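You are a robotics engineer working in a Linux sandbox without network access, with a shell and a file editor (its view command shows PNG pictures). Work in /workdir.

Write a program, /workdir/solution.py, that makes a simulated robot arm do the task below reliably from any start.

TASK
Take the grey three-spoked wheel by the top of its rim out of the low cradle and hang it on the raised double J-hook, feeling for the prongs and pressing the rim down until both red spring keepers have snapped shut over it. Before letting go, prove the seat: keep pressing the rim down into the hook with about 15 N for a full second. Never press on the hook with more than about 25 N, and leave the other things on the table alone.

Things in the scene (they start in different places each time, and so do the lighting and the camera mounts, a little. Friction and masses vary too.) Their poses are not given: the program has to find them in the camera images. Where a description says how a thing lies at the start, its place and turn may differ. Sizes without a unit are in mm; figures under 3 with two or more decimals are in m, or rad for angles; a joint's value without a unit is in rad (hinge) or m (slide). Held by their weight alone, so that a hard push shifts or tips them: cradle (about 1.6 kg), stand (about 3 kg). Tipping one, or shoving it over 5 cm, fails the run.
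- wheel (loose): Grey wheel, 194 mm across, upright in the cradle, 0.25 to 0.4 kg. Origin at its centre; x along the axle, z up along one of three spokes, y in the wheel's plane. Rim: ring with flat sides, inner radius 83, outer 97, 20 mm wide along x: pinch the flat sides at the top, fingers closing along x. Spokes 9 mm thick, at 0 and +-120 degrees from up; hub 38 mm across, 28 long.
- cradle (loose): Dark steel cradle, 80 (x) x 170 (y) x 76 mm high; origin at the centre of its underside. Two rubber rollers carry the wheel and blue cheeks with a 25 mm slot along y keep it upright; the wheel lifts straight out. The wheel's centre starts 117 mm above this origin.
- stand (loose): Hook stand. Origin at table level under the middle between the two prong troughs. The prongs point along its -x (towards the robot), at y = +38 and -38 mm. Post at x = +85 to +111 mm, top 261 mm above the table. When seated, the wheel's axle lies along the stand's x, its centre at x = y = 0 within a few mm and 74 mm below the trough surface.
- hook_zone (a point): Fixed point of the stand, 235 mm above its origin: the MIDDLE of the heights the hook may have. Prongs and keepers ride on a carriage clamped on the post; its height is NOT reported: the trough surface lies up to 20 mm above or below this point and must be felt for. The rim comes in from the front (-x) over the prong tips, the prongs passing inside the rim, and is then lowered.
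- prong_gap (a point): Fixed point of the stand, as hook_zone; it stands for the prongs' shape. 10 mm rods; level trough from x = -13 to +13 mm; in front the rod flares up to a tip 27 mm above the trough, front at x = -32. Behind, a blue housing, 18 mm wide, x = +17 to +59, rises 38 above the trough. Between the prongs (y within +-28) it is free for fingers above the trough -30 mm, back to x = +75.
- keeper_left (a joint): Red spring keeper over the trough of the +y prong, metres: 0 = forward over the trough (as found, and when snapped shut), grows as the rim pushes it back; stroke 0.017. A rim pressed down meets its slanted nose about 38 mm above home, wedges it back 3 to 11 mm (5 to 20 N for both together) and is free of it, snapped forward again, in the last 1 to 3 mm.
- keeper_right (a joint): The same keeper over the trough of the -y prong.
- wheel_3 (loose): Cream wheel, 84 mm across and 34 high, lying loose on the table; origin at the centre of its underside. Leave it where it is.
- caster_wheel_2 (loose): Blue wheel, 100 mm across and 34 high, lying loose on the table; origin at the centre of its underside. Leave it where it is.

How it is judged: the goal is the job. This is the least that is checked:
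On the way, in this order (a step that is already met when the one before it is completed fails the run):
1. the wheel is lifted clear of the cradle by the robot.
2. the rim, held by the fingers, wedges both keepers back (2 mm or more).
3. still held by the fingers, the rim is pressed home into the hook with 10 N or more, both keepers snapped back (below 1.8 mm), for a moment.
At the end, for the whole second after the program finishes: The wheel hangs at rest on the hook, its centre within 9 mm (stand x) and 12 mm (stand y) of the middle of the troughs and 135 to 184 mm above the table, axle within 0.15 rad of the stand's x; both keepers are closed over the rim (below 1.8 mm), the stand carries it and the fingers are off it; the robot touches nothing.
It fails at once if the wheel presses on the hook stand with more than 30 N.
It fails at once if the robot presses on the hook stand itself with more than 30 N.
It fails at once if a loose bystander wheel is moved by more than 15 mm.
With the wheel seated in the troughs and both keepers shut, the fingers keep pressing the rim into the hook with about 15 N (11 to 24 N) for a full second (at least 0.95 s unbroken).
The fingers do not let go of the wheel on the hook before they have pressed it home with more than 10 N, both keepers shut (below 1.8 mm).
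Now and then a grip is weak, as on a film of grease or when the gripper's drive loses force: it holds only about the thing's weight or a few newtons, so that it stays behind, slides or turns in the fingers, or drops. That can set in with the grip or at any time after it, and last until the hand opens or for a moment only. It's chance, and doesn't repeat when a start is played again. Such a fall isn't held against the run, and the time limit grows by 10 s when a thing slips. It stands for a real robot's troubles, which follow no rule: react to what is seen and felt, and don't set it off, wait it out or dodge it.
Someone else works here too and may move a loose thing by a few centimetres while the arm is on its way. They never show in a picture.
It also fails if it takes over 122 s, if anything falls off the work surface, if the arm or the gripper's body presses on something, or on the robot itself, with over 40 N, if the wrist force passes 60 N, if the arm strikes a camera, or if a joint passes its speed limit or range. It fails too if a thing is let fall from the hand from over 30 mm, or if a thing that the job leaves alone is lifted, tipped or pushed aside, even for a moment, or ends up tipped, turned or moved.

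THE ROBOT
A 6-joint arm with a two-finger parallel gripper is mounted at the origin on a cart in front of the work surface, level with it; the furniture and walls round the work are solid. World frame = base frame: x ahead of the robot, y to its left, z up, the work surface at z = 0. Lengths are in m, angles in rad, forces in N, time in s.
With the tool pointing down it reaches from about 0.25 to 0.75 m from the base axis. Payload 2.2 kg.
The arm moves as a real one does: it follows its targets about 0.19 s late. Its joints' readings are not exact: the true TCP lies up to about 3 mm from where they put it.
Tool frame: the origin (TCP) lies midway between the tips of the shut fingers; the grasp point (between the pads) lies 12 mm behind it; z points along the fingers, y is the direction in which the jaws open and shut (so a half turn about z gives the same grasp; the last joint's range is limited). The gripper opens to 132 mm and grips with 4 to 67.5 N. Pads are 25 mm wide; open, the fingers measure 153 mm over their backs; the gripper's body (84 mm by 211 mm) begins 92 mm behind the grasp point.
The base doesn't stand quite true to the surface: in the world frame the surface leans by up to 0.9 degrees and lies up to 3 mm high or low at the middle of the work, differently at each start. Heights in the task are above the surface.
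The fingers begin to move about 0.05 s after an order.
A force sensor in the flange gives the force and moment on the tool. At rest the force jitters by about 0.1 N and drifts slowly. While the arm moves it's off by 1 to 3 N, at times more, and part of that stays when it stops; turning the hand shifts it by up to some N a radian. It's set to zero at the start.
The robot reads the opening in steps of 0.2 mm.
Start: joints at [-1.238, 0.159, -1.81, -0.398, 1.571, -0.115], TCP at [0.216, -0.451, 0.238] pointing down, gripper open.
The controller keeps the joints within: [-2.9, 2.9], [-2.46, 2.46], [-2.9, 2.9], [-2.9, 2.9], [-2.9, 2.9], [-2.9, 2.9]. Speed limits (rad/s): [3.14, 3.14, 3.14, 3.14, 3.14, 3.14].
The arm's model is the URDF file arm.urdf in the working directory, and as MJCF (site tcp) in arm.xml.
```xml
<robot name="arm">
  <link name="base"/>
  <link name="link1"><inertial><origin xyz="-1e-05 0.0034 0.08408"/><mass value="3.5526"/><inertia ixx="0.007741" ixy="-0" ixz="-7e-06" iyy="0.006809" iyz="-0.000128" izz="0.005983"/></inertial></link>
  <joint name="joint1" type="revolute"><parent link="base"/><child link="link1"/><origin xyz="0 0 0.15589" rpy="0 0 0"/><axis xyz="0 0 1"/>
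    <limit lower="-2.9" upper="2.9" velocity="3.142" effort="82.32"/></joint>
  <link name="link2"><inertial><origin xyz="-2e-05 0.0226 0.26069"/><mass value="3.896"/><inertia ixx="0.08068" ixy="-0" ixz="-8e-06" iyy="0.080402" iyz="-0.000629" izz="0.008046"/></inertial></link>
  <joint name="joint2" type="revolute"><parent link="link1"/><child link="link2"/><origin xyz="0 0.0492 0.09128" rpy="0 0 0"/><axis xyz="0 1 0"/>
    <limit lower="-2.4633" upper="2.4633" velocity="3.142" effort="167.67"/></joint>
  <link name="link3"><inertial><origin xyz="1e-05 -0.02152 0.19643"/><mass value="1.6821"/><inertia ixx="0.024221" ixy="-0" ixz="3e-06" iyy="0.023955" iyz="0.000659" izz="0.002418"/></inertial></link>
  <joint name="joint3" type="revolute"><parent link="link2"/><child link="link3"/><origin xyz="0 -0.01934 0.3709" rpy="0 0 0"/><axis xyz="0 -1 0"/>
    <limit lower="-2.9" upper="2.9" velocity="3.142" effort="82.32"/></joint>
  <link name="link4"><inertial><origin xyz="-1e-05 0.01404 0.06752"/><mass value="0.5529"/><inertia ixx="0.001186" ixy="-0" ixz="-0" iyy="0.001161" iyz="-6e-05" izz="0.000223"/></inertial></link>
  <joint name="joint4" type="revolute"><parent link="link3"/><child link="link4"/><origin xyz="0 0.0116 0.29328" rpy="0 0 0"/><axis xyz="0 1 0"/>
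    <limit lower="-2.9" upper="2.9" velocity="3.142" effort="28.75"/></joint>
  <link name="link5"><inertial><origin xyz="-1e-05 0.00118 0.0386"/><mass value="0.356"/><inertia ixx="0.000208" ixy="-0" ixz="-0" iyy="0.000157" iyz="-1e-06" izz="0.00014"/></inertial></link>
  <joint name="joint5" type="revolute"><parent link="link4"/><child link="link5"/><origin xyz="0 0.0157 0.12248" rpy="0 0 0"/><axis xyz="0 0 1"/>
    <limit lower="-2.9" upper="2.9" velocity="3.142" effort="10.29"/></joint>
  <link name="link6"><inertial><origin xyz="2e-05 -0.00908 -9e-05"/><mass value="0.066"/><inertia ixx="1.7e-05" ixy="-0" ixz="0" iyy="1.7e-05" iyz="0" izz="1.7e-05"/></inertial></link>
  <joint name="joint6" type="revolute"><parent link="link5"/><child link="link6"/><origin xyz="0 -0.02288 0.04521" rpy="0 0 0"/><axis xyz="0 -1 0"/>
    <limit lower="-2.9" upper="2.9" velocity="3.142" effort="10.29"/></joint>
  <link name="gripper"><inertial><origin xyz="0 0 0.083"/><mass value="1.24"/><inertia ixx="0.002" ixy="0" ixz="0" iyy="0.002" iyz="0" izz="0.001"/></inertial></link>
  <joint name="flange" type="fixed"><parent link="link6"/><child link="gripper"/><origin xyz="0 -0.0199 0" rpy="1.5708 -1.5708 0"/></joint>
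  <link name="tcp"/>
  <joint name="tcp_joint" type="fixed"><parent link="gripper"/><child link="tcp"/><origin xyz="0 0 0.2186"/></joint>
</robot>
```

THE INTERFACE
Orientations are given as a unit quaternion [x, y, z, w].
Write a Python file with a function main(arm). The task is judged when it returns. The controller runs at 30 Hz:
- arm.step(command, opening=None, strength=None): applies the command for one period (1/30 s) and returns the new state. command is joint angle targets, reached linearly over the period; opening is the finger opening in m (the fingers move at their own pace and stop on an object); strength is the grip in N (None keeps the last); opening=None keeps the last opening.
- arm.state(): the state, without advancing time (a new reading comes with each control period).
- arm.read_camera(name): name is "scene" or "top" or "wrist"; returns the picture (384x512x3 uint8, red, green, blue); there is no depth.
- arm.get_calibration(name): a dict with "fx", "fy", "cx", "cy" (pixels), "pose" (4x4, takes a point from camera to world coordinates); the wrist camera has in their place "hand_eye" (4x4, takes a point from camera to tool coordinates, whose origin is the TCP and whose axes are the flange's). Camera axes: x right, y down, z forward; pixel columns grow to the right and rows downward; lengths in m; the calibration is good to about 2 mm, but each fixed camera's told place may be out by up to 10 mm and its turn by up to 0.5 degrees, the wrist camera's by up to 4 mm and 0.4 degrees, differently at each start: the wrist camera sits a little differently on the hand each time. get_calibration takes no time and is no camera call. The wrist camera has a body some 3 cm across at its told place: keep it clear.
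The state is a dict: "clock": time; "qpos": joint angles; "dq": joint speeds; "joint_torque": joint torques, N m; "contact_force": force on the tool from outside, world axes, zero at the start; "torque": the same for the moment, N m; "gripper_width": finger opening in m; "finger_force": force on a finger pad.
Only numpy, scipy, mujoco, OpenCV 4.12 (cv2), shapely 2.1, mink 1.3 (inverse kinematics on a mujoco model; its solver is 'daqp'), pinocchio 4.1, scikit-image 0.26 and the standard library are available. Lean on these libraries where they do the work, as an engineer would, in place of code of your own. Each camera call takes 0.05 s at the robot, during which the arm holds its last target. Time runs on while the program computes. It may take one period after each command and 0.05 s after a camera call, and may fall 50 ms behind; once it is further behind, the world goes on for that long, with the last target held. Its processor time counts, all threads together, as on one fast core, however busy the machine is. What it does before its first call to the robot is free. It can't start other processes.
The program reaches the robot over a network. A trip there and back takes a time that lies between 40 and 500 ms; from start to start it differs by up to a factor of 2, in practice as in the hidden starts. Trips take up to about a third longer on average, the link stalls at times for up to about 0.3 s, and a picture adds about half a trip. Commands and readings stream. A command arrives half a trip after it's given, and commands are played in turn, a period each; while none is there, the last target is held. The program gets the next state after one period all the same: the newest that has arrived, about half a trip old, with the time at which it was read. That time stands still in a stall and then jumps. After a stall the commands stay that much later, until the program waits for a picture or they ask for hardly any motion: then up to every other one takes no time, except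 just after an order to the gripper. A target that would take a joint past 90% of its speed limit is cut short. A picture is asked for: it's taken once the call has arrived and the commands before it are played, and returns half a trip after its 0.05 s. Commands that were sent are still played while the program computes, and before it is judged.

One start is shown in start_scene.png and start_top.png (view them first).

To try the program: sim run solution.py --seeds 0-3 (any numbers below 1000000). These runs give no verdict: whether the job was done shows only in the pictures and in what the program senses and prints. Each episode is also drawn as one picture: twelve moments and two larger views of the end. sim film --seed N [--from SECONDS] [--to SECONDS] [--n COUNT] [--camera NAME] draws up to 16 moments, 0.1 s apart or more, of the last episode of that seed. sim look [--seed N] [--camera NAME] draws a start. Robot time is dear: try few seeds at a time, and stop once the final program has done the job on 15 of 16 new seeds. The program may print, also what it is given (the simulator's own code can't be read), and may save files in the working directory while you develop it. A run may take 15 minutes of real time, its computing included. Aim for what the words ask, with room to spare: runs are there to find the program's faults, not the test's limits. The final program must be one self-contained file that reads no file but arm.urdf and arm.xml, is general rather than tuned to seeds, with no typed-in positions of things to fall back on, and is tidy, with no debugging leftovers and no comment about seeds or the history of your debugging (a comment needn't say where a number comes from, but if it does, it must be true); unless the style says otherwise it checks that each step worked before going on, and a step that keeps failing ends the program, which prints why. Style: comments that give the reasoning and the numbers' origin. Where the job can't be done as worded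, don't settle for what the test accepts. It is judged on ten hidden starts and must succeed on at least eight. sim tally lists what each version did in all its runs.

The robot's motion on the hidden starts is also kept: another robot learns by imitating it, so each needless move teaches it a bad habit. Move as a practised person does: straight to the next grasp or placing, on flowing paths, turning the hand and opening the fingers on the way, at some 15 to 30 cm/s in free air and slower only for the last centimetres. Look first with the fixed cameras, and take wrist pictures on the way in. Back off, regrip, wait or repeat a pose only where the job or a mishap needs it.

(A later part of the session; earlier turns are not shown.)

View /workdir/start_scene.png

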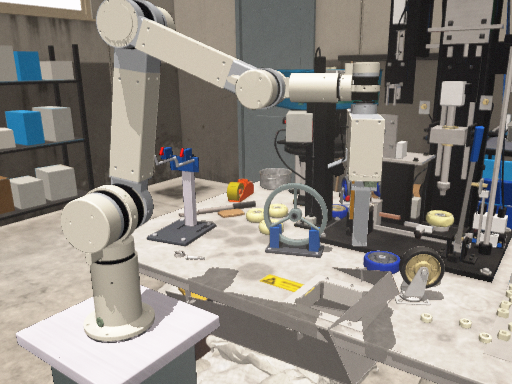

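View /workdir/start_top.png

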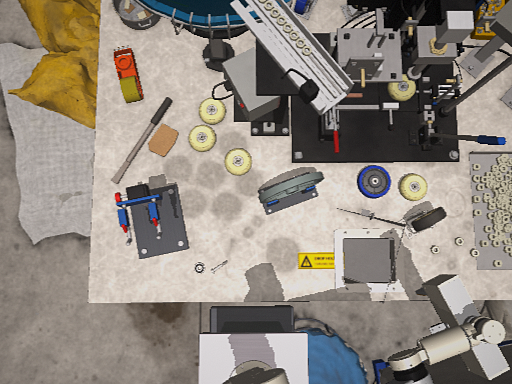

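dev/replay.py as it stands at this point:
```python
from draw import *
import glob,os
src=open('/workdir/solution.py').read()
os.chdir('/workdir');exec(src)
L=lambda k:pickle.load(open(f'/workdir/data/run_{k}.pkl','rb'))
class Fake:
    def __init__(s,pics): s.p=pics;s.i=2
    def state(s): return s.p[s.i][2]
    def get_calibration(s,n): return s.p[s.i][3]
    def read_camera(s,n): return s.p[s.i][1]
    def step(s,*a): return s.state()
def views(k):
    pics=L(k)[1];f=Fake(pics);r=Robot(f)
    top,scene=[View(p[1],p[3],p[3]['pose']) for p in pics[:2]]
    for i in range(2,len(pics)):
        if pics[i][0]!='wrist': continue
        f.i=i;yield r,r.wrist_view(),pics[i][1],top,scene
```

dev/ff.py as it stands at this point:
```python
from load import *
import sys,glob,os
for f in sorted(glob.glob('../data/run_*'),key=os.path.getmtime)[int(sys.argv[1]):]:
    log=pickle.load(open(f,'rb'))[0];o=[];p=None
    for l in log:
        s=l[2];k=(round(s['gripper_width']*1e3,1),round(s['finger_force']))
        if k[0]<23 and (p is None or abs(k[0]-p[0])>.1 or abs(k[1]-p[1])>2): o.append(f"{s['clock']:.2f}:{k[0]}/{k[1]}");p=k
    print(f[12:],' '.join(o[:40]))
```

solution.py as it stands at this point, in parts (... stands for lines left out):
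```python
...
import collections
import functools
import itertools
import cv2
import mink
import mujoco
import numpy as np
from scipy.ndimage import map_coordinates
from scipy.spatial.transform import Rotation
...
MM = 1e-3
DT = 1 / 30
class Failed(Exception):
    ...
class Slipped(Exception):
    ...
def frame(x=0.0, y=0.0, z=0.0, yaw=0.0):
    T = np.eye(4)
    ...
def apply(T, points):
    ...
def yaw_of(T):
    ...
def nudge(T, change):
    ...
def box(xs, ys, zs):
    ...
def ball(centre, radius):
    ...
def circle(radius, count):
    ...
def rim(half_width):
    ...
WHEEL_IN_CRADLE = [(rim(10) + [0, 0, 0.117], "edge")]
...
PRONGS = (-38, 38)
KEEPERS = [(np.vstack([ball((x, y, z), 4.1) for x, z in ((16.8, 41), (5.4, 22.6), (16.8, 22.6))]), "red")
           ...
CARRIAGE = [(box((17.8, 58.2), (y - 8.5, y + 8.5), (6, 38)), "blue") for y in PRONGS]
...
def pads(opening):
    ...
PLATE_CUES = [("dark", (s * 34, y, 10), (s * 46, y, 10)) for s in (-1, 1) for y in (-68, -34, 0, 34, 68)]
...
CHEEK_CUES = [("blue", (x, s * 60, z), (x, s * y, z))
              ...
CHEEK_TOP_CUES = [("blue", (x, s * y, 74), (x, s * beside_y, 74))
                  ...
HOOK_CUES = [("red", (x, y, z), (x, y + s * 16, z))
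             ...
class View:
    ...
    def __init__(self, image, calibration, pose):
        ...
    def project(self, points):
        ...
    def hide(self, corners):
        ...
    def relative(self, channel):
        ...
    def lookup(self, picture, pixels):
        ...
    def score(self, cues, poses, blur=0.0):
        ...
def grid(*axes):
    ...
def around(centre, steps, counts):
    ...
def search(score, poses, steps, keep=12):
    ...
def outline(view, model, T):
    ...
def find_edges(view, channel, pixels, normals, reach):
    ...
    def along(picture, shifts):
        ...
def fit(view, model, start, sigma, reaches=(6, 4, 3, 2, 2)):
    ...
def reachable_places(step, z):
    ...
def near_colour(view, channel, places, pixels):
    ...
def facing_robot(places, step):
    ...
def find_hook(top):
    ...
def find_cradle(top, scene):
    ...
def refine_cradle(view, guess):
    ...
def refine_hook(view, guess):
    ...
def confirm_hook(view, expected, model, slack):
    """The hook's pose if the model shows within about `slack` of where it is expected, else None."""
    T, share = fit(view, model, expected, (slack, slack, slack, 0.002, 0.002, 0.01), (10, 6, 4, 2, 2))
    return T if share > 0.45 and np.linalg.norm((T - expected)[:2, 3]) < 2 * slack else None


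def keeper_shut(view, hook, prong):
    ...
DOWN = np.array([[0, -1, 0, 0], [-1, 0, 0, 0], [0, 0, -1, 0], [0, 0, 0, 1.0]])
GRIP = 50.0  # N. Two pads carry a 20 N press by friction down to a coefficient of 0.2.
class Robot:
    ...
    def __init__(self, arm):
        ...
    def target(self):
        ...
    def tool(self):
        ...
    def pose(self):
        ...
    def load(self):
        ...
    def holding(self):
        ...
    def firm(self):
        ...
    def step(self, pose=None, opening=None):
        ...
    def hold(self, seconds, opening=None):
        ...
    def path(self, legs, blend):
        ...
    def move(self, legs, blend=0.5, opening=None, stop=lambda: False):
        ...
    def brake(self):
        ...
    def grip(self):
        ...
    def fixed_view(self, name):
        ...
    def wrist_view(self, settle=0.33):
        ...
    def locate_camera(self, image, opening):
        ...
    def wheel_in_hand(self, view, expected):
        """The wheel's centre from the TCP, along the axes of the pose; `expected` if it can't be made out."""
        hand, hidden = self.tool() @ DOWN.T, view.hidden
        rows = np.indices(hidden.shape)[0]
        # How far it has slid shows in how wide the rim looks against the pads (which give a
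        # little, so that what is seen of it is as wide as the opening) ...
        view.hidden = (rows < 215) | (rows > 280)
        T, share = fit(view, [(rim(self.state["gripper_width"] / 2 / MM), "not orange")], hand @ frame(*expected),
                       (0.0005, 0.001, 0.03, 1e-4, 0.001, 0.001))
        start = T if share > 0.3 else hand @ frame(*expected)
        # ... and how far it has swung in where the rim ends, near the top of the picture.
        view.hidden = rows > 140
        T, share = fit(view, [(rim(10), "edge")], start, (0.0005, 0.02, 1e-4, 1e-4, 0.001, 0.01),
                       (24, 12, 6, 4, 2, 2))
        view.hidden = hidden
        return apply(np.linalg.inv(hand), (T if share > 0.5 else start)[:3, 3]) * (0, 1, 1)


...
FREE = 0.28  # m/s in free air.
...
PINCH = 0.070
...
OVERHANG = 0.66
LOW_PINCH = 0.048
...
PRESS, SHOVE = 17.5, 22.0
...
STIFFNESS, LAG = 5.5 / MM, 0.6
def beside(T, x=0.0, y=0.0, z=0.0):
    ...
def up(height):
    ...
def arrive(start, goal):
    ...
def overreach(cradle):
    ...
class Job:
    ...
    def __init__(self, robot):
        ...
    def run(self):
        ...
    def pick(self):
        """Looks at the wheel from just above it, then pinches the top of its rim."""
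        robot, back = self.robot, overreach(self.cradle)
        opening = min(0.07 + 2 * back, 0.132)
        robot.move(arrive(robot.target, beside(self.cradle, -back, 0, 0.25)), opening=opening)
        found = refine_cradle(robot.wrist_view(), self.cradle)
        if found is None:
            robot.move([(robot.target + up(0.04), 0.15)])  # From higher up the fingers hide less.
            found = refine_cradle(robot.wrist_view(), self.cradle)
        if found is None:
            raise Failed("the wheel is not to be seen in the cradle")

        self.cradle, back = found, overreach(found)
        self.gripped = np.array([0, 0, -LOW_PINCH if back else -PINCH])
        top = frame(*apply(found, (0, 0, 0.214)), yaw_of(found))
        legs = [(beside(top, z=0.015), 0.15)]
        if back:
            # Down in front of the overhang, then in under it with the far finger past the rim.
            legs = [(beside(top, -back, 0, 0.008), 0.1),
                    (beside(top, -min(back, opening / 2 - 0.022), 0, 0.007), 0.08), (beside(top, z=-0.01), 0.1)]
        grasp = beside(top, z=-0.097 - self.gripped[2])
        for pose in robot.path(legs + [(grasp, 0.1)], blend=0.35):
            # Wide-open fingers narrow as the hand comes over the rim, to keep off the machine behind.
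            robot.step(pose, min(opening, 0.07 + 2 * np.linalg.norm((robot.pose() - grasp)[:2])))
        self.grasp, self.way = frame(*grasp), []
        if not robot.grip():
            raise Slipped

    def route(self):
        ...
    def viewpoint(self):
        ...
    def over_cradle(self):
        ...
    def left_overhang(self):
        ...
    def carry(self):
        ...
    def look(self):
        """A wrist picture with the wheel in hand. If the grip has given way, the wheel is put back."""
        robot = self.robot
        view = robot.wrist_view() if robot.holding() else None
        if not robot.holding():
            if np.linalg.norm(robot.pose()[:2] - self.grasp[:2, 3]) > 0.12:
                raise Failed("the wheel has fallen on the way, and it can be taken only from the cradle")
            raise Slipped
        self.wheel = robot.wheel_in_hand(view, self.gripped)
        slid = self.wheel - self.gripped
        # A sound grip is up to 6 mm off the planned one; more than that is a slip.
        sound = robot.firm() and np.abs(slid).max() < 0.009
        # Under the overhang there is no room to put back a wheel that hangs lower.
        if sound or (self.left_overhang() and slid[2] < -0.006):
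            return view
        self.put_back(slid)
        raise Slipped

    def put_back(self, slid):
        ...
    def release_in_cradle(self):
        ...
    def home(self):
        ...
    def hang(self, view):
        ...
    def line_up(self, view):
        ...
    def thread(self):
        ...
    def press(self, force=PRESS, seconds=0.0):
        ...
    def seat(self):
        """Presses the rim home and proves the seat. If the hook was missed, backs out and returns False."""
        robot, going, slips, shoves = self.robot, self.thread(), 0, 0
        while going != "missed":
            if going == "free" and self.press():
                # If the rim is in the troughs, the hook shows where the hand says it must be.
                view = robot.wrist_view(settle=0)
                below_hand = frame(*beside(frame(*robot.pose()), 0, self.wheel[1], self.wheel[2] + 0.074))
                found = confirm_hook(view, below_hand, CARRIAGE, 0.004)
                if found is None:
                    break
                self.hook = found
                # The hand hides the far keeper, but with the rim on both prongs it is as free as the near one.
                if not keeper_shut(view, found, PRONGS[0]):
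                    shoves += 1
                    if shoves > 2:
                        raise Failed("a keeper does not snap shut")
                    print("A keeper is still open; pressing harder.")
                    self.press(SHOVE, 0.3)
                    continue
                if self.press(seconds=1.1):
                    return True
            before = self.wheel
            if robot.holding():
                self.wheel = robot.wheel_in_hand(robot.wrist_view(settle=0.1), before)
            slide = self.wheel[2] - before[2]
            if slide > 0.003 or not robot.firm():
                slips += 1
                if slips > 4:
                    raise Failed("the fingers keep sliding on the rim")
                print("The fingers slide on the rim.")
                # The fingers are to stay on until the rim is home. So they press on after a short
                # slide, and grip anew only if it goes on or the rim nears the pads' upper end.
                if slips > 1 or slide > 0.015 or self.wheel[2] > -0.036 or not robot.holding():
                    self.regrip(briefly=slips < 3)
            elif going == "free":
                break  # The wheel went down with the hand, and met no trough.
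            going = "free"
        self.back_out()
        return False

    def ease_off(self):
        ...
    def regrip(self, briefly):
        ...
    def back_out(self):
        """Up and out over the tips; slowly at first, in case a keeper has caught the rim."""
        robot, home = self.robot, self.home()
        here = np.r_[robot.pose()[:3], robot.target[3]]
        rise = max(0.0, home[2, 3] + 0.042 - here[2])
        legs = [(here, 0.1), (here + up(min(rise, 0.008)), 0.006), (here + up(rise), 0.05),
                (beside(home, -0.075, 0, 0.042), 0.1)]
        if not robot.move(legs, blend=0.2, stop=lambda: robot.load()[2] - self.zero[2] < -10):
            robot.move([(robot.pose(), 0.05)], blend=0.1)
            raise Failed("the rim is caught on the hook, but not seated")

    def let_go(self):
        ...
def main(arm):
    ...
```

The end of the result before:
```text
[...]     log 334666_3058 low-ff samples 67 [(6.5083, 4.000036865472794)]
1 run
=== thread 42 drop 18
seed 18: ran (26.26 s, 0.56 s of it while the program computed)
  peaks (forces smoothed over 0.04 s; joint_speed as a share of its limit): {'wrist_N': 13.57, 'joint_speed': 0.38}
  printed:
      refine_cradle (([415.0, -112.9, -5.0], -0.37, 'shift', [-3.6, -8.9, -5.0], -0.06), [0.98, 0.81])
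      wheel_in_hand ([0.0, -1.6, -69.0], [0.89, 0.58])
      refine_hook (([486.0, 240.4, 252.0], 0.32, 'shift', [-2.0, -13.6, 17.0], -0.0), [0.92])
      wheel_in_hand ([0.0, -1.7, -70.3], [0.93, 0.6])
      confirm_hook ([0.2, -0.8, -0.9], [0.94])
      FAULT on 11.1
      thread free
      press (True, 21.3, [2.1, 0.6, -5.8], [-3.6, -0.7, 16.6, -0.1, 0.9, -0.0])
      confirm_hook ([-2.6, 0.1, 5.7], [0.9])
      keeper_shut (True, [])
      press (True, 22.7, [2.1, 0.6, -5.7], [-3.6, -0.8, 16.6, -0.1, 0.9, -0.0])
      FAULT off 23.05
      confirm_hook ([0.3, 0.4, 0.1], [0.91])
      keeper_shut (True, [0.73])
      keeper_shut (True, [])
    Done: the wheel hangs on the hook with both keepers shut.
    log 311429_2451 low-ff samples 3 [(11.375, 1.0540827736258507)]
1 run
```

```bash
cd /workdir; python3 - <<'E'
s=open('solution.py').read()
def rep(a,b):
    global s
    assert s.count(a)==1,a
    s=s.replace(a,b)
rep('''(slack, slack, slack, 0.002, 0.002, 0.01), (10, 6, 4, 2, 2))
    return T if share > 0.45''','''(slack, slack, slack, 0.01, 0.01, 0.015), (12, 8, 6, 4, 2, 2))
    return T if share > 0.45''')
rep('''                below_hand = frame(*beside(frame(*robot.pose()), 0, self.wheel[1], self.wheel[2] + 0.074))
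                found = confirm_hook(view, below_hand, CARRIAGE, 0.004)
                if found is None:
                    break
                self.hook = found
                # The hand hides the far keeper, but with the rim on both prongs it is as free as the near one.
                if not keeper_shut(view, found, PRONGS[0]):
''','''                hook = self.hook.copy()
                hook[:3, 3] = beside(frame(*robot.pose()), 0, self.wheel[1], self.wheel[2] + 0.074)[:3]
                found = confirm_hook(view, hook, CARRIAGE, 0.004)
                hook = hook if found is None else found
                # The hand hides the far keeper, but with the rim on both prongs it is as free as the near one.
                shut = keeper_shut(view, hook, PRONGS[0])
                if found is None and not shut:
                    break
                self.hook = hook
                if not shut:
''')
rep("(here + up(min(rise, 0.008)), 0.006)","(here + up(min(rise, 0.008)), 0.004)")
open('solution.py','w').write(s)
E
cd dev; cat > t8.py <<'E'
import replay
from replay import *
_f=replay.fit;SH=[]
def fit(*a,**k):
    r=_f(*a,**k);SH.append(round(float(r[1]),2));return r
replay.fit=fit
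for f in sorted(glob.glob('data/run_*'),key=os.path.getmtime)[-26:]:
    k=f[9:-4];H=None;o=[]
    for i,(r,v,im,top,scene) in enumerate(views(k)):
        if i==0: R=find_hook(top);continue
        p=r.pose();x=apply(np.linalg.inv(R),p[:3])
        if r.holding() and abs(p[2]-.315)<.002 and x[0]<-.06 and abs(x[1])<.06: H=refine_hook(v,R);continue
        if H is None: continue
        x=apply(np.linalg.inv(H),p[:3]);SH.clear()
        if abs(x[0])<.02 and r.holding():
            w=r.wheel_in_hand(v,np.array([0,0,-.06]));h=H.copy();h[:3,3]=beside(frame(*p),0,w[1],w[2]+.074)[:3];SH.clear()
            T=confirm_hook(v,h,CARRIAGE,.004);o.append(('seat',SH[0],int(keeper_shut(v,h if T is None else T,-38)),int(keeper_shut(v,h,-38))))
        elif abs(x[0])<.02:
            T=confirm_hook(v,H,CARRIAGE,.004);o.append(('end',SH[0],None if T is None else [int(keeper_shut(v,T,y)) for y in PRONGS]))
        elif r.holding():
            T=confirm_hook(v,H,KEEPERS+CARRIAGE,.0025);s=SH[0]
            fa=sum(confirm_hook(v,H@frame(d*np.cos(a),d*np.sin(a)),KEEPERS+CARRIAGE,.0025) is not None for a in np.arange(8)*np.pi/4 for d in(.01,.02))
            o.append(('last',s,T is not None,'false accepts',fa))
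    print(k,*o[:4])
E
OMP_NUM_THREADS=1 python3 t8.py
```

```text
341412_2094 ('seat', 0.88, 1, 1) ('end', 0.89, [1, 1])
371386_2370 ('seat', 0.87, 1, 1) ('seat', 0.9, 1, 1) ('end', 0.83, [1, 1])
349348_1999 ('seat', 0.81, 1, 1) ('end', 0.79, [1, 1])
324497_2283 ('seat', 0.9, 1, 1) ('end', 0.9, [1, 1])
345652_3285 ('last', 0.0, False, 'false accepts', 0)
371386_2010 ('seat', 0.89, 1, 1) ('end', 0.78, [1, 1])
345652_3933 ('seat', 0.9, 1, 1) ('end', 0.77, [1, 1])
322083_1768 ('seat', 0.9, 1, 1) ('end', 0.8, [1, 1])
323320_2016 ('seat', 0.89, 1, 1) ('end', 0.92, [1, 1])
336038_2903 ('seat', 0.91, 1, 1) ('end', 0.72, [1, 1])
370744_3847 ('seat', 0.85, 1, 1) ('seat', 0.86, 1, 1) ('seat', 0.84, 1, 1) ('seat', 0.85, 1, 1)
347784_1939 ('seat', 0.92, 1, 1) ('end', 0.79, [1, 1])
311429_1897 ('seat', 0.9, 1, 1) ('end', 0.91, [1, 1])
332192_3140 ('seat', 0.37, 0, 0) ('seat', 0.87, 1, 1) ('seat', 0.88, 1, 1) ('seat', 0.87, 1, 1)
328647_1965 ('seat', 0.91, 1, 1) ('end', 0.86, [1, 1])
351144_1807 ('seat', 0.9, 1, 1) ('end', 0.92, [1, 1])
376730_2079 ('seat', 0.86, 1, 1) ('end', 0.85, [1, 1])
376730_1793 ('last', 0.97, True, 'false accepts', 0) ('seat', 0.87, 1, 1) ('seat', 0.86, 1, 1) ('seat', 0.87, 1, 1)
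336038_1854 ('last', 0.94, True, 'false accepts', 0) ('seat', 0.9, 1, 1) ('end', 0.74, [1, 1])
370744_2370 ('last', 0.01, False, 'false accepts', 0) ('last', 0.94, True, 'false accepts', 0) ('seat', 0.84, 1, 1) ('end', 0.82, [1, 1])
332192_2954 ('last', 0.05, False, 'false accepts', 1) ('last', 0.96, True, 'false accepts', 0) ('seat', 0.89, 1, 1) ('seat', 0.89, 1, 1)
376730_3556 ('last', 0.97, True, 'false accepts', 0) ('seat', 0.85, 1, 1) ('seat', 0.85, 1, 1) ('seat', 0.84, 1, 1)
322083_2877 ('last', 0.98, True, 'false accepts', 0) ('seat', 0.9, 1, 1) ('end', 0.8, [1, 1])
347784_2410 ('last', 0.98, True, 'false accepts', 0) ('seat', 0.92, 1, 1) ('end', 0.81, [1, 1])
334666_3058 ('last', 0.95, True, 'false accepts', 0) ('seat', 0.91, 1, 1) ('end', 0.81, [1, 1])
311429_2451 ('last', 0.95, True, 'false accepts', 0) ('seat', 0.91, 1, 1) ('end', 0.92, [1, 1])
```

```bash
cd /workdir; (cat solution.py dev/wrap.py; echo "PHASE,AFTER,KIND='thread',20,'weak'"; cat dev/fault.py) > dev/f.py; sim run dev/f.py --seeds 21 | grep -v drawn
(cat solution.py dev/wrap.py; cat <<'E'
_lu=Job.line_up;_c=[]
def _l(j,v):
    r=_lu(j,v)
    if not _c: _c.append(1);j.hook=j.hook@frame(-.02,.008);print('  FAULT hook off')
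    return r
Job.line_up=_l
E
) > dev/f.py; sim run dev/f.py --seeds 19 | grep -v drawn
```

```text
seed 21: ran (37.83 s, 0.47 s of it while the program computed)
  peaks (forces smoothed over 0.04 s; joint_speed as a share of its limit): {'wrist_N': 13.7, 'joint_speed': 0.35}
  printed:
      refine_cradle (([503.1, -101.9, -3.5], -0.35, 'shift', [-8.9, -8.5, -3.5], 0.01), [0.99, 0.9])
      wheel_in_hand ([0.0, -1.1, -66.5], [0.98, 0.97])
      refine_hook (([472.3, 183.5, 254.3], 0.37, 'shift', [-11.7, -14.5, 19.3], -0.01), [0.77])
      wheel_in_hand ([0.0, 0.0, -69.8], [0.98, 0.9])
      confirm_hook ([0.5, -1.1, -0.6], [0.96])
      FAULT on 10.625
      thread free
      press (False, 22.3, [1.7, 0.5, -8.0], [-2.2, -0.8, 11.7, 0.0, 0.4, -0.0])
      wheel_in_hand ([-0.0, 0.8, -59.4], [0.91, 0.72])
    The fingers slide on the rim.
      press (False, 28.8, [1.8, 0.5, -18.5], [-2.0, -1.2, 11.7, 0.0, 0.4, 0.0])
      wheel_in_hand ([-0.0, 0.6, -49.1], [0.8, 0.73])
    The fingers slide on the rim.
      FAULT off 29.4333
      wheel_in_hand ([0.0, 0.4, -45.1], [0.68, 0.65])
      press (True, 32.8, [2.5, 0.9, -21.1], [-4.5, 0.3, 17.0, 0.4, 1.0, 0.0])
      confirm_hook ([-3.0, -0.8, -2.2], [0.84])
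      keeper_shut (True, [])
      press (True, 34.2, [2.6, 0.9, -21.1], [-4.4, 0.2, 17.1, 0.4, 0.9, 0.0])
      confirm_hook ([0.6, 0.7, -1.4], [0.84])
      keeper_shut (True, [0.61])
      keeper_shut (True, [])
    Done: the wheel hangs on the hook with both keepers shut.
    log 376730_3607 low-ff samples 548 [(9.0583, 32.57327377796173)]
1 run
seed 19: ran (31.39 s, 0.78 s of it while the program computed)
  peaks (forces smoothed over 0.04 s; joint_speed as a share of its limit): {'wrist_N': 16.24, 'joint_speed': 0.44}
  printed:
      refine_cradle (([465.3, -53.7, -4.3], 0.57, 'shift', [-4.0, -11.0, -4.3], -0.03), [0.77, 0.79, 0.6, 0.29, 0.6, 0.58])
      wheel_in_hand ([0.0, -0.8, -70.8], [0.93, 0.57])
      refine_hook (([455.4, 279.4, 241.1], -0.05, 'shift', [-4.6, -16.6, 6.1], -0.02), [0.96])
      wheel_in_hand ([0.0, -0.9, -70.9], [0.95, 0.58])
      confirm_hook ([0.7, -0.4, -0.4], [0.97])
      FAULT hook off
      thread free
      press (True, 13.1, [5.0, 0.8, 25.0], [5.1, -0.9, 19.1, -0.9, -0.9, 0.1])
      confirm_hook (None, [0.32])
      keeper_shut (False, [])
    The hook is not where it was; looking again.
      wheel_in_hand ([0.0, -6.3, -69.9], [0.95, 0.55])
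      refine_hook (([445.0, 278.6, 241.2], -0.06, 'shift', [9.2, -9.7, -0.2], -0.01), [0.96])
      wheel_in_hand ([0.0, -0.0, -70.3], [0.95, 0.45])
      confirm_hook ([0.4, 0.3, -0.5], [0.95])
      thread free
      press (True, 26.4, [3.0, 2.9, 0.7], [-1.9, 2.3, 17.1, 0.8, 0.4, 0.1])
      confirm_hook ([-1.3, -5.5, -0.9], [0.92])
      keeper_shut (True, [])
      press (True, 27.9, [3.1, 3.0, 0.7], [-1.5, 1.9, 18.1, 0.7, 0.3, 0.1])
      confirm_hook ([0.3, -0.6, 0.4], [0.87])
      keeper_shut (True, [0.8])
      keeper_shut (True, [])
    Done: the wheel hangs on the hook with both keepers shut.
    log 328647_2958 low-ff samples 0 []
1 run
```

```bash
cd /workdir; python3 - <<'E'
s=open('solution.py').read()
def rep(a,b):
    global s
    assert s.count(a)==1,a
    s=s.replace(a,b)
rep("self.wheel = robot.wheel_in_hand(view, self.gripped)","self.wheel = robot.wheel_in_hand(view, self.wheel)")
rep("self.gripped = np.array([0, 0, -LOW_PINCH if back else -PINCH])","self.gripped = self.wheel = np.array([0, 0, -LOW_PINCH if back else -PINCH])")
rep("(T if share > 0.5 else start)","(T if share > 0.35 else start)")
open('solution.py','w').write(s)
E
(cd dev; python3 ff.py -2 | cut -c1-300); sed -n '355,900p' solution.py; awk 'length>115' solution.py
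```

```text
376730_3607.pkl 5.24:19.4/50 9.04:19.4/41 9.06:19.6/33 9.08:19.6/28 9.15:19.8/26 9.18:19.6/50 10.87:20.0/4 12.44:20.2/4 12.50:20.0/4 12.96:20.2/4 13.00:20.0/4 13.10:20.2/4 13.12:20.0/4 18.88:19.8/4 20.20:19.6/4 20.43:19.4/4 21.02:19.2/4 21.07:19.4/4 29.68:19.0/50 29.71:19.2/6 29.74:22.8/0 29.90:19.0
328647_2958.pkl 5.73:19.6/51 28.45:21.5/0

def keeper_shut(view, hook, prong):
    """Whether the nose stands forward: shut it reaches to x = 1 to 3 mm, behind the rim to 7 at most."""
    line = view.project(apply(hook, grid(np.arange(-4, 5.5, 0.25), [prong], [22.6]) * MM))
    return (view.lookup(view.relative("red"), line) > 0.3).any()


# ---------------------------------------------------------------- the arm

# The tool in a frame along whose x the fingers close, pointing down, camera on the -y side.
DOWN = np.array([[0, -1, 0, 0], [-1, 0, 0, 0], [0, 0, -1, 0], [0, 0, 0, 1.0]])
GRIP = 50.0  # N. Two pads carry a 20 N press by friction down to a coefficient of 0.2.


class Robot:
    """The arm with the hand pointing down. A pose is (x, y, z of the TCP, yaw of the jaws)."""

    def __init__(self, arm):
        model = mujoco.MjModel.from_xml_path("arm.xml")
        self.solver, self.reader = mink.Configuration(model), mink.Configuration(model)
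        self.task = mink.FrameTask("tcp", "site", position_cost=1.0, orientation_cost=0.3)
        self.limits = [mink.ConfigurationLimit(model)]
        self.arm = arm
        self.state = arm.state()
        self.solver.update(self.state["qpos"])
        self.trail = [self.pose()]  # Every pose ordered so far.
        self.pad_forces = collections.deque([0.0], maxlen=3)
        self.lens = arm.get_calibration("wrist")
        self.hand_eye = None

    @property
    def target(self):
        return self.trail[-1]

    def tool(self):
        self.reader.update(self.state["qpos"])
        return self.reader.get_transform_frame_to_world("tcp", "site").as_matrix()

    def pose(self):
        T = self.tool() @ DOWN.T
        return np.r_[T[:3, 3], yaw_of(T)]

    def load(self):
        """Force and moment on the tool, along the axes of the pose."""
        turn = frame(yaw=self.target[3])[:3, :3]
        return np.r_[self.state["contact_force"] @ turn, self.state["torque"] @ turn]

    def holding(self):
        """Whether the opening is that of the 20 mm rim."""
        return abs(self.state["gripper_width"] - 0.020) < 0.003

    def firm(self):
        """Whether the rim is held with the force ordered; single low readings don't count."""
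        return self.holding() and max(self.pad_forces) > 0.8 * GRIP

    def step(self, pose=None, opening=None):
        if pose is not None:
            self.trail.append(pose)
            self.task.set_target(mink.SE3.from_matrix(frame(*pose) @ DOWN))
            for _ in range(3):
                velocity = mink.solve_ik(self.solver, [self.task], DT, "daqp", 1e-9, limits=self.limits)
                self.solver.integrate_inplace(velocity, DT)
            if np.linalg.norm(self.task.compute_error(self.solver)[:3]) > 2 * MM:
                raise Failed("a pose is out of the arm's reach")
        self.state = self.arm.step(self.solver.q, opening, GRIP)
        self.pad_forces.append(self.state["finger_force"])

    def hold(self, seconds, opening=None):
        for _ in range(round(seconds / DT)):
            self.step(opening=opening)

    def path(self, legs, blend):
        """Poses, one a period, along legs (pose, speed), with corners and ends eased over `blend` s."""
        poses, times = [self.target], [0.0]
        for pose, speed in legs:
            change = pose - poses[-1]
            # The hand turns at 1 rad/s at most, a third of the joints' limit.
            times.append(times[-1] + max(np.linalg.norm(change[:3]) / speed, abs(change[3]), 1e-3))
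            poses.append(pose)
        window = np.hanning(round(blend / DT) + 2)[1:-1]
        at = np.arange(2 - len(window), times[-1] / DT + len(window)) * DT
        return np.column_stack([np.convolve(np.interp(at, times, column), window / window.sum(), "valid")
                                for column in np.transpose(poses)])

    def move(self, legs, blend=0.5, opening=None, stop=lambda: False):
        """Follows the legs. Returns False if it broke off because stop() came true."""
        for pose in self.path(legs, blend):
            self.step(pose, opening)
            if stop():
                return False
        return True

    def brake(self):
        """Eases out of a move that was broken off."""
        stride = self.trail[-1] - self.trail[-2]
        for share in (0.8, 0.6, 0.4, 0.2):
            self.step(self.target + share * stride)

    def grip(self):
        """Shuts the fingers; returns whether they have a firm hold of the rim."""
        # No reading can tell of the order before a trip over the network has passed.
        self.hold(0.4, opening=0.0)
        start = self.state["clock"]
        while not self.firm() and self.state["clock"] < start + 1.0:
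            self.step()
        return self.firm()

    def fixed_view(self, name):
        calibration = self.arm.get_calibration(name)
        return View(self.arm.read_camera(name), calibration, calibration["pose"])

    def wrist_view(self, settle=0.33):
        """A wrist picture, once the lagging arm has come to rest, with the hand's own parts marked."""
        self.hold(settle)
        image = self.arm.read_camera("wrist")
        self.state = self.arm.state()
        opening, tool = self.state["gripper_width"], self.tool()
        if self.hand_eye is None:
            self.hand_eye = self.locate_camera(image, opening)
        view = View(image, self.lens, tool @ self.hand_eye)
        view.hide(apply(tool, box((-26, 26), (-106, 106), (-150, -118))))  # The body.
        view.hide(apply(tool, box((-26, 26), (-45, 45), (-150, -110))))  # The fingers' slides.
        half = opening / 2 / MM
        for s in (-1, 1):
            view.hide(apply(tool, np.vstack([box((-13, 13), (s * half, s * (half + 11)), (0,)),
                                             box((-13, 13), (s * half, s * (half + 19)), (-104,))])))
        return view

    def locate_camera(self, image, opening):
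        """The told mount may be 4 mm out, more than the trough's play; the open pads show the true one."""
        view = View(image, self.lens, self.lens["hand_eye"])
        view.hidden[295:] = 1  # Below this row the gripper's body may begin.
        shift, share = fit(view, pads(opening), np.eye(4), [0.003] * 3 + [0.004] * 3, (12, 8, 4, 2, 2))
        if share < 0.5:
            raise Failed("the wrist camera does not show the finger pads")
        return np.linalg.inv(shift) @ self.lens["hand_eye"]

    def wheel_in_hand(self, view, expected):
        """The wheel's centre from the TCP, along the axes of the pose; `expected` if it can't be made out."""
        hand, hidden = self.tool() @ DOWN.T, view.hidden
        rows = np.indices(hidden.shape)[0]
        # How far it has slid shows in how wide the rim looks against the pads (which give a
        # little, so that what is seen of it is as wide as the opening) ...
        view.hidden = (rows < 215) | (rows > 280)
        T, share = fit(view, [(rim(self.state["gripper_width"] / 2 / MM), "not orange")], hand @ frame(*expected),
                       (0.0005, 0.001, 0.03, 1e-4, 0.001, 0.001))
        start = T if share > 0.3 else hand @ frame(*expected)
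        # ... and how far it has swung in where the rim ends, near the top of the picture.
        view.hidden = rows > 140
        T, share = fit(view, [(rim(10), "edge")], start, (0.0005, 0.02, 1e-4, 1e-4, 0.001, 0.01),
                       (24, 12, 6, 4, 2, 2))
        view.hidden = hidden
        return apply(np.linalg.inv(hand), (T if share > 0.35 else start)[:3, 3]) * (0, 1, 1)


# ---------------------------------------------------------------- the job

FREE = 0.28  # m/s in free air.
# Height of the TCP above the wheel's centre. At 70 mm the rim (83 to 97 mm) lies just behind
# the grasp point, and can slide 27 mm before it is lost.
PINCH = 0.070

# The feeder track, part of the fixed machine behind the work, overhangs the far places of the
# cradle. It begins at x = 0.68 (triangulated), and the gripper's body meets its underside with
# the TCP at z = 0.231 (felt). Beyond OVERHANG the hand stays low, which takes a deeper pinch.
OVERHANG = 0.66
LOW_PINCH = 0.048

# Force between rim and hook: the fingers' 15 N plus the wheel's 2.5 to 4 N, to the middle of
# the 11 to 24 N allowed. SHOVE is for the stiffest keepers (20 N) and stays under 25 N.
PRESS, SHOVE = 17.5, 22.0
# On the hook the arm yields at 4 to 5 N/mm, and an order shows in the readings after 0.4 to
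# 0.55 s (both measured). Both are taken a little high, so the force is approached from below.
STIFFNESS, LAG = 5.5 / MM, 0.6


def beside(T, x=0.0, y=0.0, z=0.0):
    """The pose at an offset from T, along its axes as they lie when it stands level."""
    return np.r_[apply(frame(*T[:3, 3], yaw_of(T)), (x, y, z)), yaw_of(T)]


def up(height):
    return np.array([0, 0, height, 0])


def arrive(start, goal):
    """Legs straight to a place for a picture: the slower last 2 cm let the arm settle sooner."""
    away = start - goal
    return [(goal + away * 0.02 / max(np.linalg.norm(away[:3]), 0.02), FREE), (goal, 0.12)]


def overreach(cradle):
    """How far back along the axle the hand must be for its 211 x 84 mm body to clear the overhang."""
    cos, sin = np.cos(yaw_of(cradle)), abs(np.sin(yaw_of(cradle)))
    return max(0.0, (cradle[0, 3] + 0.1055 * cos + 0.042 * sin - OVERHANG) / cos)


class Job:
    """The steps of the job, and what is known so far about the things."""

    def __init__(self, robot):
        self.robot = robot
        top, scene = robot.fixed_view("top"), robot.fixed_view("scene")
        self.hook, self.cradle = find_hook(top), find_cradle(top, scene)
        self.grasp = None  # The hand's frame when it shut on the wheel.
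        self.gripped = self.wheel = None  # The wheel's centre from the TCP: as planned, and as last seen.
        self.way = []  # The poses from the grasp to the front of the hook.
        self.zero = None  # The sensor's reading with the wheel hanging free in the hand.

    def run(self):
        for _ in range(4):
            try:
                self.pick()
                self.hang(self.carry())
                return self.let_go()
            except Slipped:
                print("The grip gave way; taking the wheel anew.")
                self.release_in_cradle()
        raise Failed("the fingers keep losing the wheel")

    # ------------------------------------------------------------ from the cradle

    def pick(self):
        """Looks at the wheel from just above it, then pinches the top of its rim."""
        robot, back = self.robot, overreach(self.cradle)
        opening = min(0.07 + 2 * back, 0.132)
        robot.move(arrive(robot.target, beside(self.cradle, -back, 0, 0.25)), opening=opening)
        found = refine_cradle(robot.wrist_view(), self.cradle)
        if found is None:
            robot.move([(robot.target + up(0.04), 0.15)])  # From higher up the fingers hide less.
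            found = refine_cradle(robot.wrist_view(), self.cradle)
        if found is None:
            raise Failed("the wheel is not to be seen in the cradle")

        self.cradle, back = found, overreach(found)
        self.gripped = self.wheel = np.array([0, 0, -LOW_PINCH if back else -PINCH])
        top = frame(*apply(found, (0, 0, 0.214)), yaw_of(found))
        legs = [(beside(top, z=0.015), 0.15)]
        if back:
            # Down in front of the overhang, then in under it with the far finger past the rim.
            legs = [(beside(top, -back, 0, 0.008), 0.1),
                    (beside(top, -min(back, opening / 2 - 0.022), 0, 0.007), 0.08), (beside(top, z=-0.01), 0.1)]
        grasp = beside(top, z=-0.097 - self.gripped[2])
        for pose in robot.path(legs + [(grasp, 0.1)], blend=0.35):
            # Wide-open fingers narrow as the hand comes over the rim, to keep off the machine behind.
            robot.step(pose, min(opening, 0.07 + 2 * np.linalg.norm((robot.pose() - grasp)[:2])))
        self.grasp, self.way = frame(*grasp), []
        if not robot.grip():
            raise Slipped

    def route(self):
        """What is left of the way out of the cradle and round to the front of the hook."""
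        grasp, back, here = self.grasp, overreach(self.cradle), self.robot.target
        if back:
            # The rim clears the cheeks after 45 mm. The slow end keeps the turn backwards tight.
            legs = [(beside(grasp, z=0.047), 0.1), (beside(grasp, z=0.055), 0.04),
                    (beside(grasp, -0.008, 0, 0.056), 0.06), (beside(grasp, -back - 0.02, 0, 0.056), 0.18)]
        else:
            # High enough that a wheel sliding in the fingers is out of either them or the slot.
            legs = [(beside(grasp, z=0.04), 0.13), (beside(grasp, z=0.1), 0.22)]
        legs = [(here, FREE)] + [leg for leg in legs if leg[0][2] > here[2] - 0.004]
        x, y, _ = apply(np.linalg.inv(self.hook), legs[-1][0][:3])
        if x > -0.09:  # Out in front of the prongs while the wheel's edge is still 30 mm to their side.
            corner = beside(self.hook, -0.095, np.clip(y, -0.175, 0.175))
            legs.append((np.r_[corner[:2], 0.295, corner[3]], FREE))
        return legs + arrive(legs[-1][0], self.viewpoint())

    def viewpoint(self):
        """Where the wrist camera sees both housings at any hook height.

        The wheel is 53 mm in front of the prong tips there, enough for a hook that has been moved.
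        """
        pose = beside(self.hook, -0.095, 0.01)
        return np.r_[pose[:2], 0.315, pose[3]]

    def over_cradle(self):
        return np.linalg.norm(self.robot.target[:2] - self.grasp[:2, 3]) < 0.002

    def left_overhang(self):
        return overreach(self.cradle) > 0 and not self.over_cradle()

    def carry(self):
        """Brings the wheel to the viewpoint, stopping to look if the grip falters. Returns the view."""
        robot = self.robot
        begin = len(robot.trail) - 1
        while True:
            # Once out from under the overhang, whether to turn back is settled only at the viewpoint.
            arrived = robot.move(self.route(), stop=lambda: not (
                robot.holding() if self.left_overhang() else robot.firm()))
            if not arrived:
                robot.brake()
            self.way = robot.trail[begin:]
            view = self.look()
            if arrived:
                return view

    def look(self):
        """A wrist picture with the wheel in hand. If the grip has given way, the wheel is put back."""
        robot = self.robot
        view = robot.wrist_view() if robot.holding() else None
        if not robot.holding():
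            if np.linalg.norm(robot.pose()[:2] - self.grasp[:2, 3]) > 0.12:
                raise Failed("the wheel has fallen on the way, and it can be taken only from the cradle")
            raise Slipped
        self.wheel = robot.wheel_in_hand(view, self.wheel)
        slid = self.wheel - self.gripped
        # A sound grip is up to 6 mm off the planned one; more than that is a slip.
        sound = robot.firm() and np.abs(slid).max() < 0.009
        # Under the overhang there is no room to put back a wheel that hangs lower.
        if sound or (self.left_overhang() and slid[2] < -0.006):
            return view
        self.put_back(slid)
        raise Slipped

    def put_back(self, slid):
        """Retraces the way to the cradle, allowing for how the wheel has slid, and feels for the rollers."""
        robot = self.robot
        way = self.way[:1] if self.over_cradle() else self.way
        poses = [beside(frame(*pose), *-slid) for pose in way[::-1]]
        near = poses[-1] + up(0.008)
        legs = [(pose, 0.2 if pose[2] > near[2] + 0.06 else 0.08) for pose in poses[::3] if pose[2] > near[2]]
        if not robot.move(legs + [(near, 0.06)], blend=0.3, stop=lambda: not robot.holding()):
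            return robot.brake()
        hanging = robot.load()[2]
        robot.move([(poses[-1], 0.008)], blend=0.1, stop=lambda: robot.load()[2] > hanging + 3)

    def release_in_cradle(self):
        """Opens, and comes up off the rim without rising into the overhang."""
        self.robot.hold(0.2, opening=0.07)
        clear = beside(self.cradle, -overreach(self.cradle), 0, 0.223)
        rise = clear[2] - self.robot.target[2]
        if rise > 0:
            self.robot.move([(self.robot.target + up(rise), 0.12), (clear, 0.12)], blend=0.3)

    # ------------------------------------------------------------ on to the hook

    def home(self):
        """The hand's frame when the wheel is home, its centre 74 mm below the troughs."""
        return frame(*beside(self.hook, 0, -self.wheel[1], -0.074 - self.wheel[2]))

    def hang(self, view):
        """Lines up and seats the wheel; stands back and looks again if the hook has been moved."""
        for _ in range(4):
            if self.line_up(view) and self.seat():
                return
            print("The hook is not where it was; looking again.")
            back = beside(frame(*self.robot.target), -0.02)
            self.robot.move([(back, 0.1)] + arrive(back, self.viewpoint()))
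            view = self.look()
        raise Failed("the hook keeps being missed")

    def line_up(self, view):
        """Measures the hook and comes down in front of its tips. Returns whether it is still there.

        Someone may move the stand while the hand draws near, and a wheel pushed into it would be
        felt too late over this link. So there is a last look, as late as it can be.
        """
        robot = self.robot
        found = refine_hook(view, self.hook)
        if found is None:
            robot.move([(robot.target + up(0.05), 0.15)])  # From higher up the camera takes in more.
            found = refine_hook(robot.wrist_view(), self.hook)
        if found is None:
            raise Failed("the wrist camera does not show the hook")
        self.hook = found
        robot.move([(beside(self.home(), -0.075, 0, 0.03), 0.15)], blend=0.4)
        view = self.look()
        # Zeroed at rest, with the wheel in hand and the hand turned, the sensor reads the hook's push.
        self.zero = robot.load()
        # From so low the hand hides half of the hook: good for a check, not for a better pose.
        return confirm_hook(view, self.hook, KEEPERS + CARRIAGE, 0.0025) is not None

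    def thread(self):
        """In over the prong tips and down past the keepers' noses, telling by feel how it went.

        "free": the last millimetres can be pressed; "stuck": the rim seems to stay on the noses;
        "missed": it met something else, or no keepers.
        """
        robot, home = self.robot, self.home()
        # The tips are 27 mm above home and the noses begin at 38; the last 7 mm are pressed by feel.
        legs = [(beside(home, -0.055, 0, 0.041), 0.1), (beside(home, -0.012, 0, 0.042), 0.1),
                (beside(home, z=0.042), 0.04), (beside(home, z=0.007), 0.022)]
        peak = wedge = 0.0
        for pose in robot.path(legs, blend=0.3):
            robot.step(pose)
            load, height = robot.load() - self.zero, robot.pose()[2] - home[2, 3]
            # The keepers' springs push the rim forward, which shows best in the moment: about 1 N m.
            peak, wedge = max(peak, load[2]), max(wedge, load[4])
            if (height > 0.035 and np.hypot(*load[:2]) > 15) or (height < 0.024 and wedge < 0.25):
                return "missed" if robot.holding() else "stuck"
            if load[2] > 15:
                return "free"  # Hard going: the rest is felt slowly.
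        # Once the rim is past the noses, 22 mm above home, only their friction is left: about a third.
        return "free" if load[2] < max(0.65 * peak, 4.0) else "stuck"

    def press(self, force=PRESS, seconds=0.0):
        """Feels down until the rim bears on both prongs with the force, and keeps it up for so long.

        Returns False if the hand sinks well below home instead. Each reading is set against the
        order that caused it, LAG earlier, so the delay does not wind the force up; and nothing
        new is ordered while the link stalls.
        """
        robot = self.robot
        floor = min(self.home()[2, 3] - 0.008, robot.pose()[2] - 0.004)
        sent = collections.deque([robot.target] * round(LAG / DT), maxlen=round(LAG / DT))
        began = clock = robot.state["clock"]
        since, pushing = None, not seconds
        while since is None or clock - since < seconds:
            if robot.pose()[2] < floor or not robot.holding():
                return False
            if clock > began + 25:
                raise Failed("the force on the hook does not settle")
            _, _, felt, moment, _, _ = robot.load() - self.zero
            # The joints' friction makes small corrections jerky, so a force that is near is left alone.
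            pushing = felt < force - (0.7 if pushing else 2.5)
            # On one prong alone the moment about the axle is 1.3 N m or more. The hand then gives way
            # sideways, 1 mm for each N m, until the rim lies on both.
            lopsided = abs(moment) > 1.1 and not seconds and clock < began + 12
            wanted = beside(frame(*sent[0]), 0, moment * MM, (felt - force) / STIFFNESS) - robot.target
            _, sideways, rise = wanted[:3] @ frame(yaw=robot.target[3])[:3, :3]
            rise = np.clip(rise, -0.005 * DT * pushing, 0.015 * DT * (felt > min(force + 3, 23.5)))
            sideways = np.clip(sideways, -0.003 * DT, 0.003 * DT) * (lopsided and sideways * moment > 0)
            if pushing or lopsided or felt > force + 4.5:
                since = None
            elif since is None:
                since = clock
            robot.step(beside(frame(*robot.target), 0, sideways, rise))
            while robot.state["clock"] == clock:
                robot.step()
            sent.append(robot.target)
            clock = robot.state["clock"]
        return True

    def seat(self):
        """Presses the rim home and proves the seat. If the hook was missed, backs out and returns False."""
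        robot, going, slips, shoves = self.robot, self.thread(), 0, 0
        while going != "missed":
            if going == "free" and self.press():
                # If the rim is in the troughs, the hook shows where the hand says it must be.
                view = robot.wrist_view(settle=0)
                hook = self.hook.copy()
                hook[:3, 3] = beside(frame(*robot.pose()), 0, self.wheel[1], self.wheel[2] + 0.074)[:3]
                found = confirm_hook(view, hook, CARRIAGE, 0.004)
                hook = hook if found is None else found
                # The hand hides the far keeper, but with the rim on both prongs it is as free as the near one.
                shut = keeper_shut(view, hook, PRONGS[0])
                if found is None and not shut:
                    break
                self.hook = hook
                if not shut:
                    shoves += 1
                    if shoves > 2:
                        raise Failed("a keeper does not snap shut")
                    print("A keeper is still open; pressing harder.")
                    self.press(SHOVE, 0.3)
                    continue
                if self.press(seconds=1.1):
                    return True
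            before = self.wheel
            if robot.holding():
                self.wheel = robot.wheel_in_hand(robot.wrist_view(settle=0.1), before)
            slide = self.wheel[2] - before[2]
            if slide > 0.003 or not robot.firm():
                slips += 1
                if slips > 4:
                    raise Failed("the fingers keep sliding on the rim")
                print("The fingers slide on the rim.")
                # The fingers are to stay on until the rim is home. So they press on after a short
                # slide, and grip anew only if it goes on or the rim nears the pads' upper end.
                if slips > 1 or slide > 0.015 or self.wheel[2] > -0.036 or not robot.holding():
                    self.regrip(briefly=slips < 3)
            elif going == "free":
                break  # The wheel went down with the hand, and met no trough.
            going = "free"
        self.back_out()
        return False

    def ease_off(self):
        """Takes the push off, so that the arm does not jump when the fingers open."""
        robot = self.robot
        robot.move([(robot.target + up(robot.pose()[2] + 0.001 - robot.target[2]), 0.03)], blend=0.15)

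    def regrip(self, briefly):
        """Renews a grip that is too weak to press, while the hook carries the wheel."""
        robot = self.robot
        if not robot.holding():
            # Dropped, the wheel lies in the troughs or 35 mm higher on the noses: both are in reach.
            robot.hold(0.3, opening=0.05)
            robot.move([(beside(self.hook, z=PINCH - 0.074 + 0.012), 0.1)], blend=0.3)
            self.wheel = np.array([0, 0, -PINCH])
        else:
            self.ease_off()
            robot.hold(0.15 if briefly else 0.4, opening=0.027 if briefly else 0.04)
            rise = (LOW_PINCH if briefly else PINCH) + self.wheel[2]
            if rise > 0.002:  # Back to where the pads have room above the rim.
                robot.move([(robot.target + up(rise), 0.1)], blend=0.2)
                self.wheel = self.wheel - (0, 0, rise)
        robot.grip()
        if not robot.holding():
            raise Failed("the rim is no longer between the fingers")
        self.wheel = robot.wheel_in_hand(robot.wrist_view(settle=0), self.wheel)

    def back_out(self):
        """Up and out over the tips; slowly at first, in case a keeper has caught the rim."""
        robot, home = self.robot, self.home()
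        here = np.r_[robot.pose()[:3], robot.target[3]]
        rise = max(0.0, home[2, 3] + 0.042 - here[2])
        legs = [(here, 0.1), (here + up(min(rise, 0.008)), 0.004), (here + up(rise), 0.05),
                (beside(home, -0.075, 0, 0.042), 0.1)]
        if not robot.move(legs, blend=0.2, stop=lambda: robot.load()[2] - self.zero[2] < -10):
            robot.move([(robot.pose(), 0.05)], blend=0.1)
            raise Failed("the rim is caught on the hook, but not seated")

    def let_go(self):
        """Opens, withdraws upwards and checks the result, now that both keepers are in sight."""
        robot = self.robot
        self.ease_off()
        robot.hold(0.2, opening=0.05)
        robot.move([(beside(self.hook, z=0.075), 0.18)])
        view = robot.wrist_view()
        hook = confirm_hook(view, self.hook, CARRIAGE, 0.004)
        _, share = fit(view, [(rim(10), "edge")], self.hook @ frame(z=-0.074),
                       (0.004, 0.003, 0.002, 1e-4, 0.02, 0.03))
        if hook is None or share < 0.4:
            raise Failed("the wheel is not to be seen on the hook")
        if not all(keeper_shut(view, hook, prong) for prong in PRONGS):
            raise Failed("the wheel hangs, but a keeper is not shut")


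def main(arm):
    try:
        Job(Robot(arm)).run()
        print("Done: the wheel hangs on the hook with both keepers shut.")
    except Failed as reason:
        print(f"Stopped: {reason}.")
```

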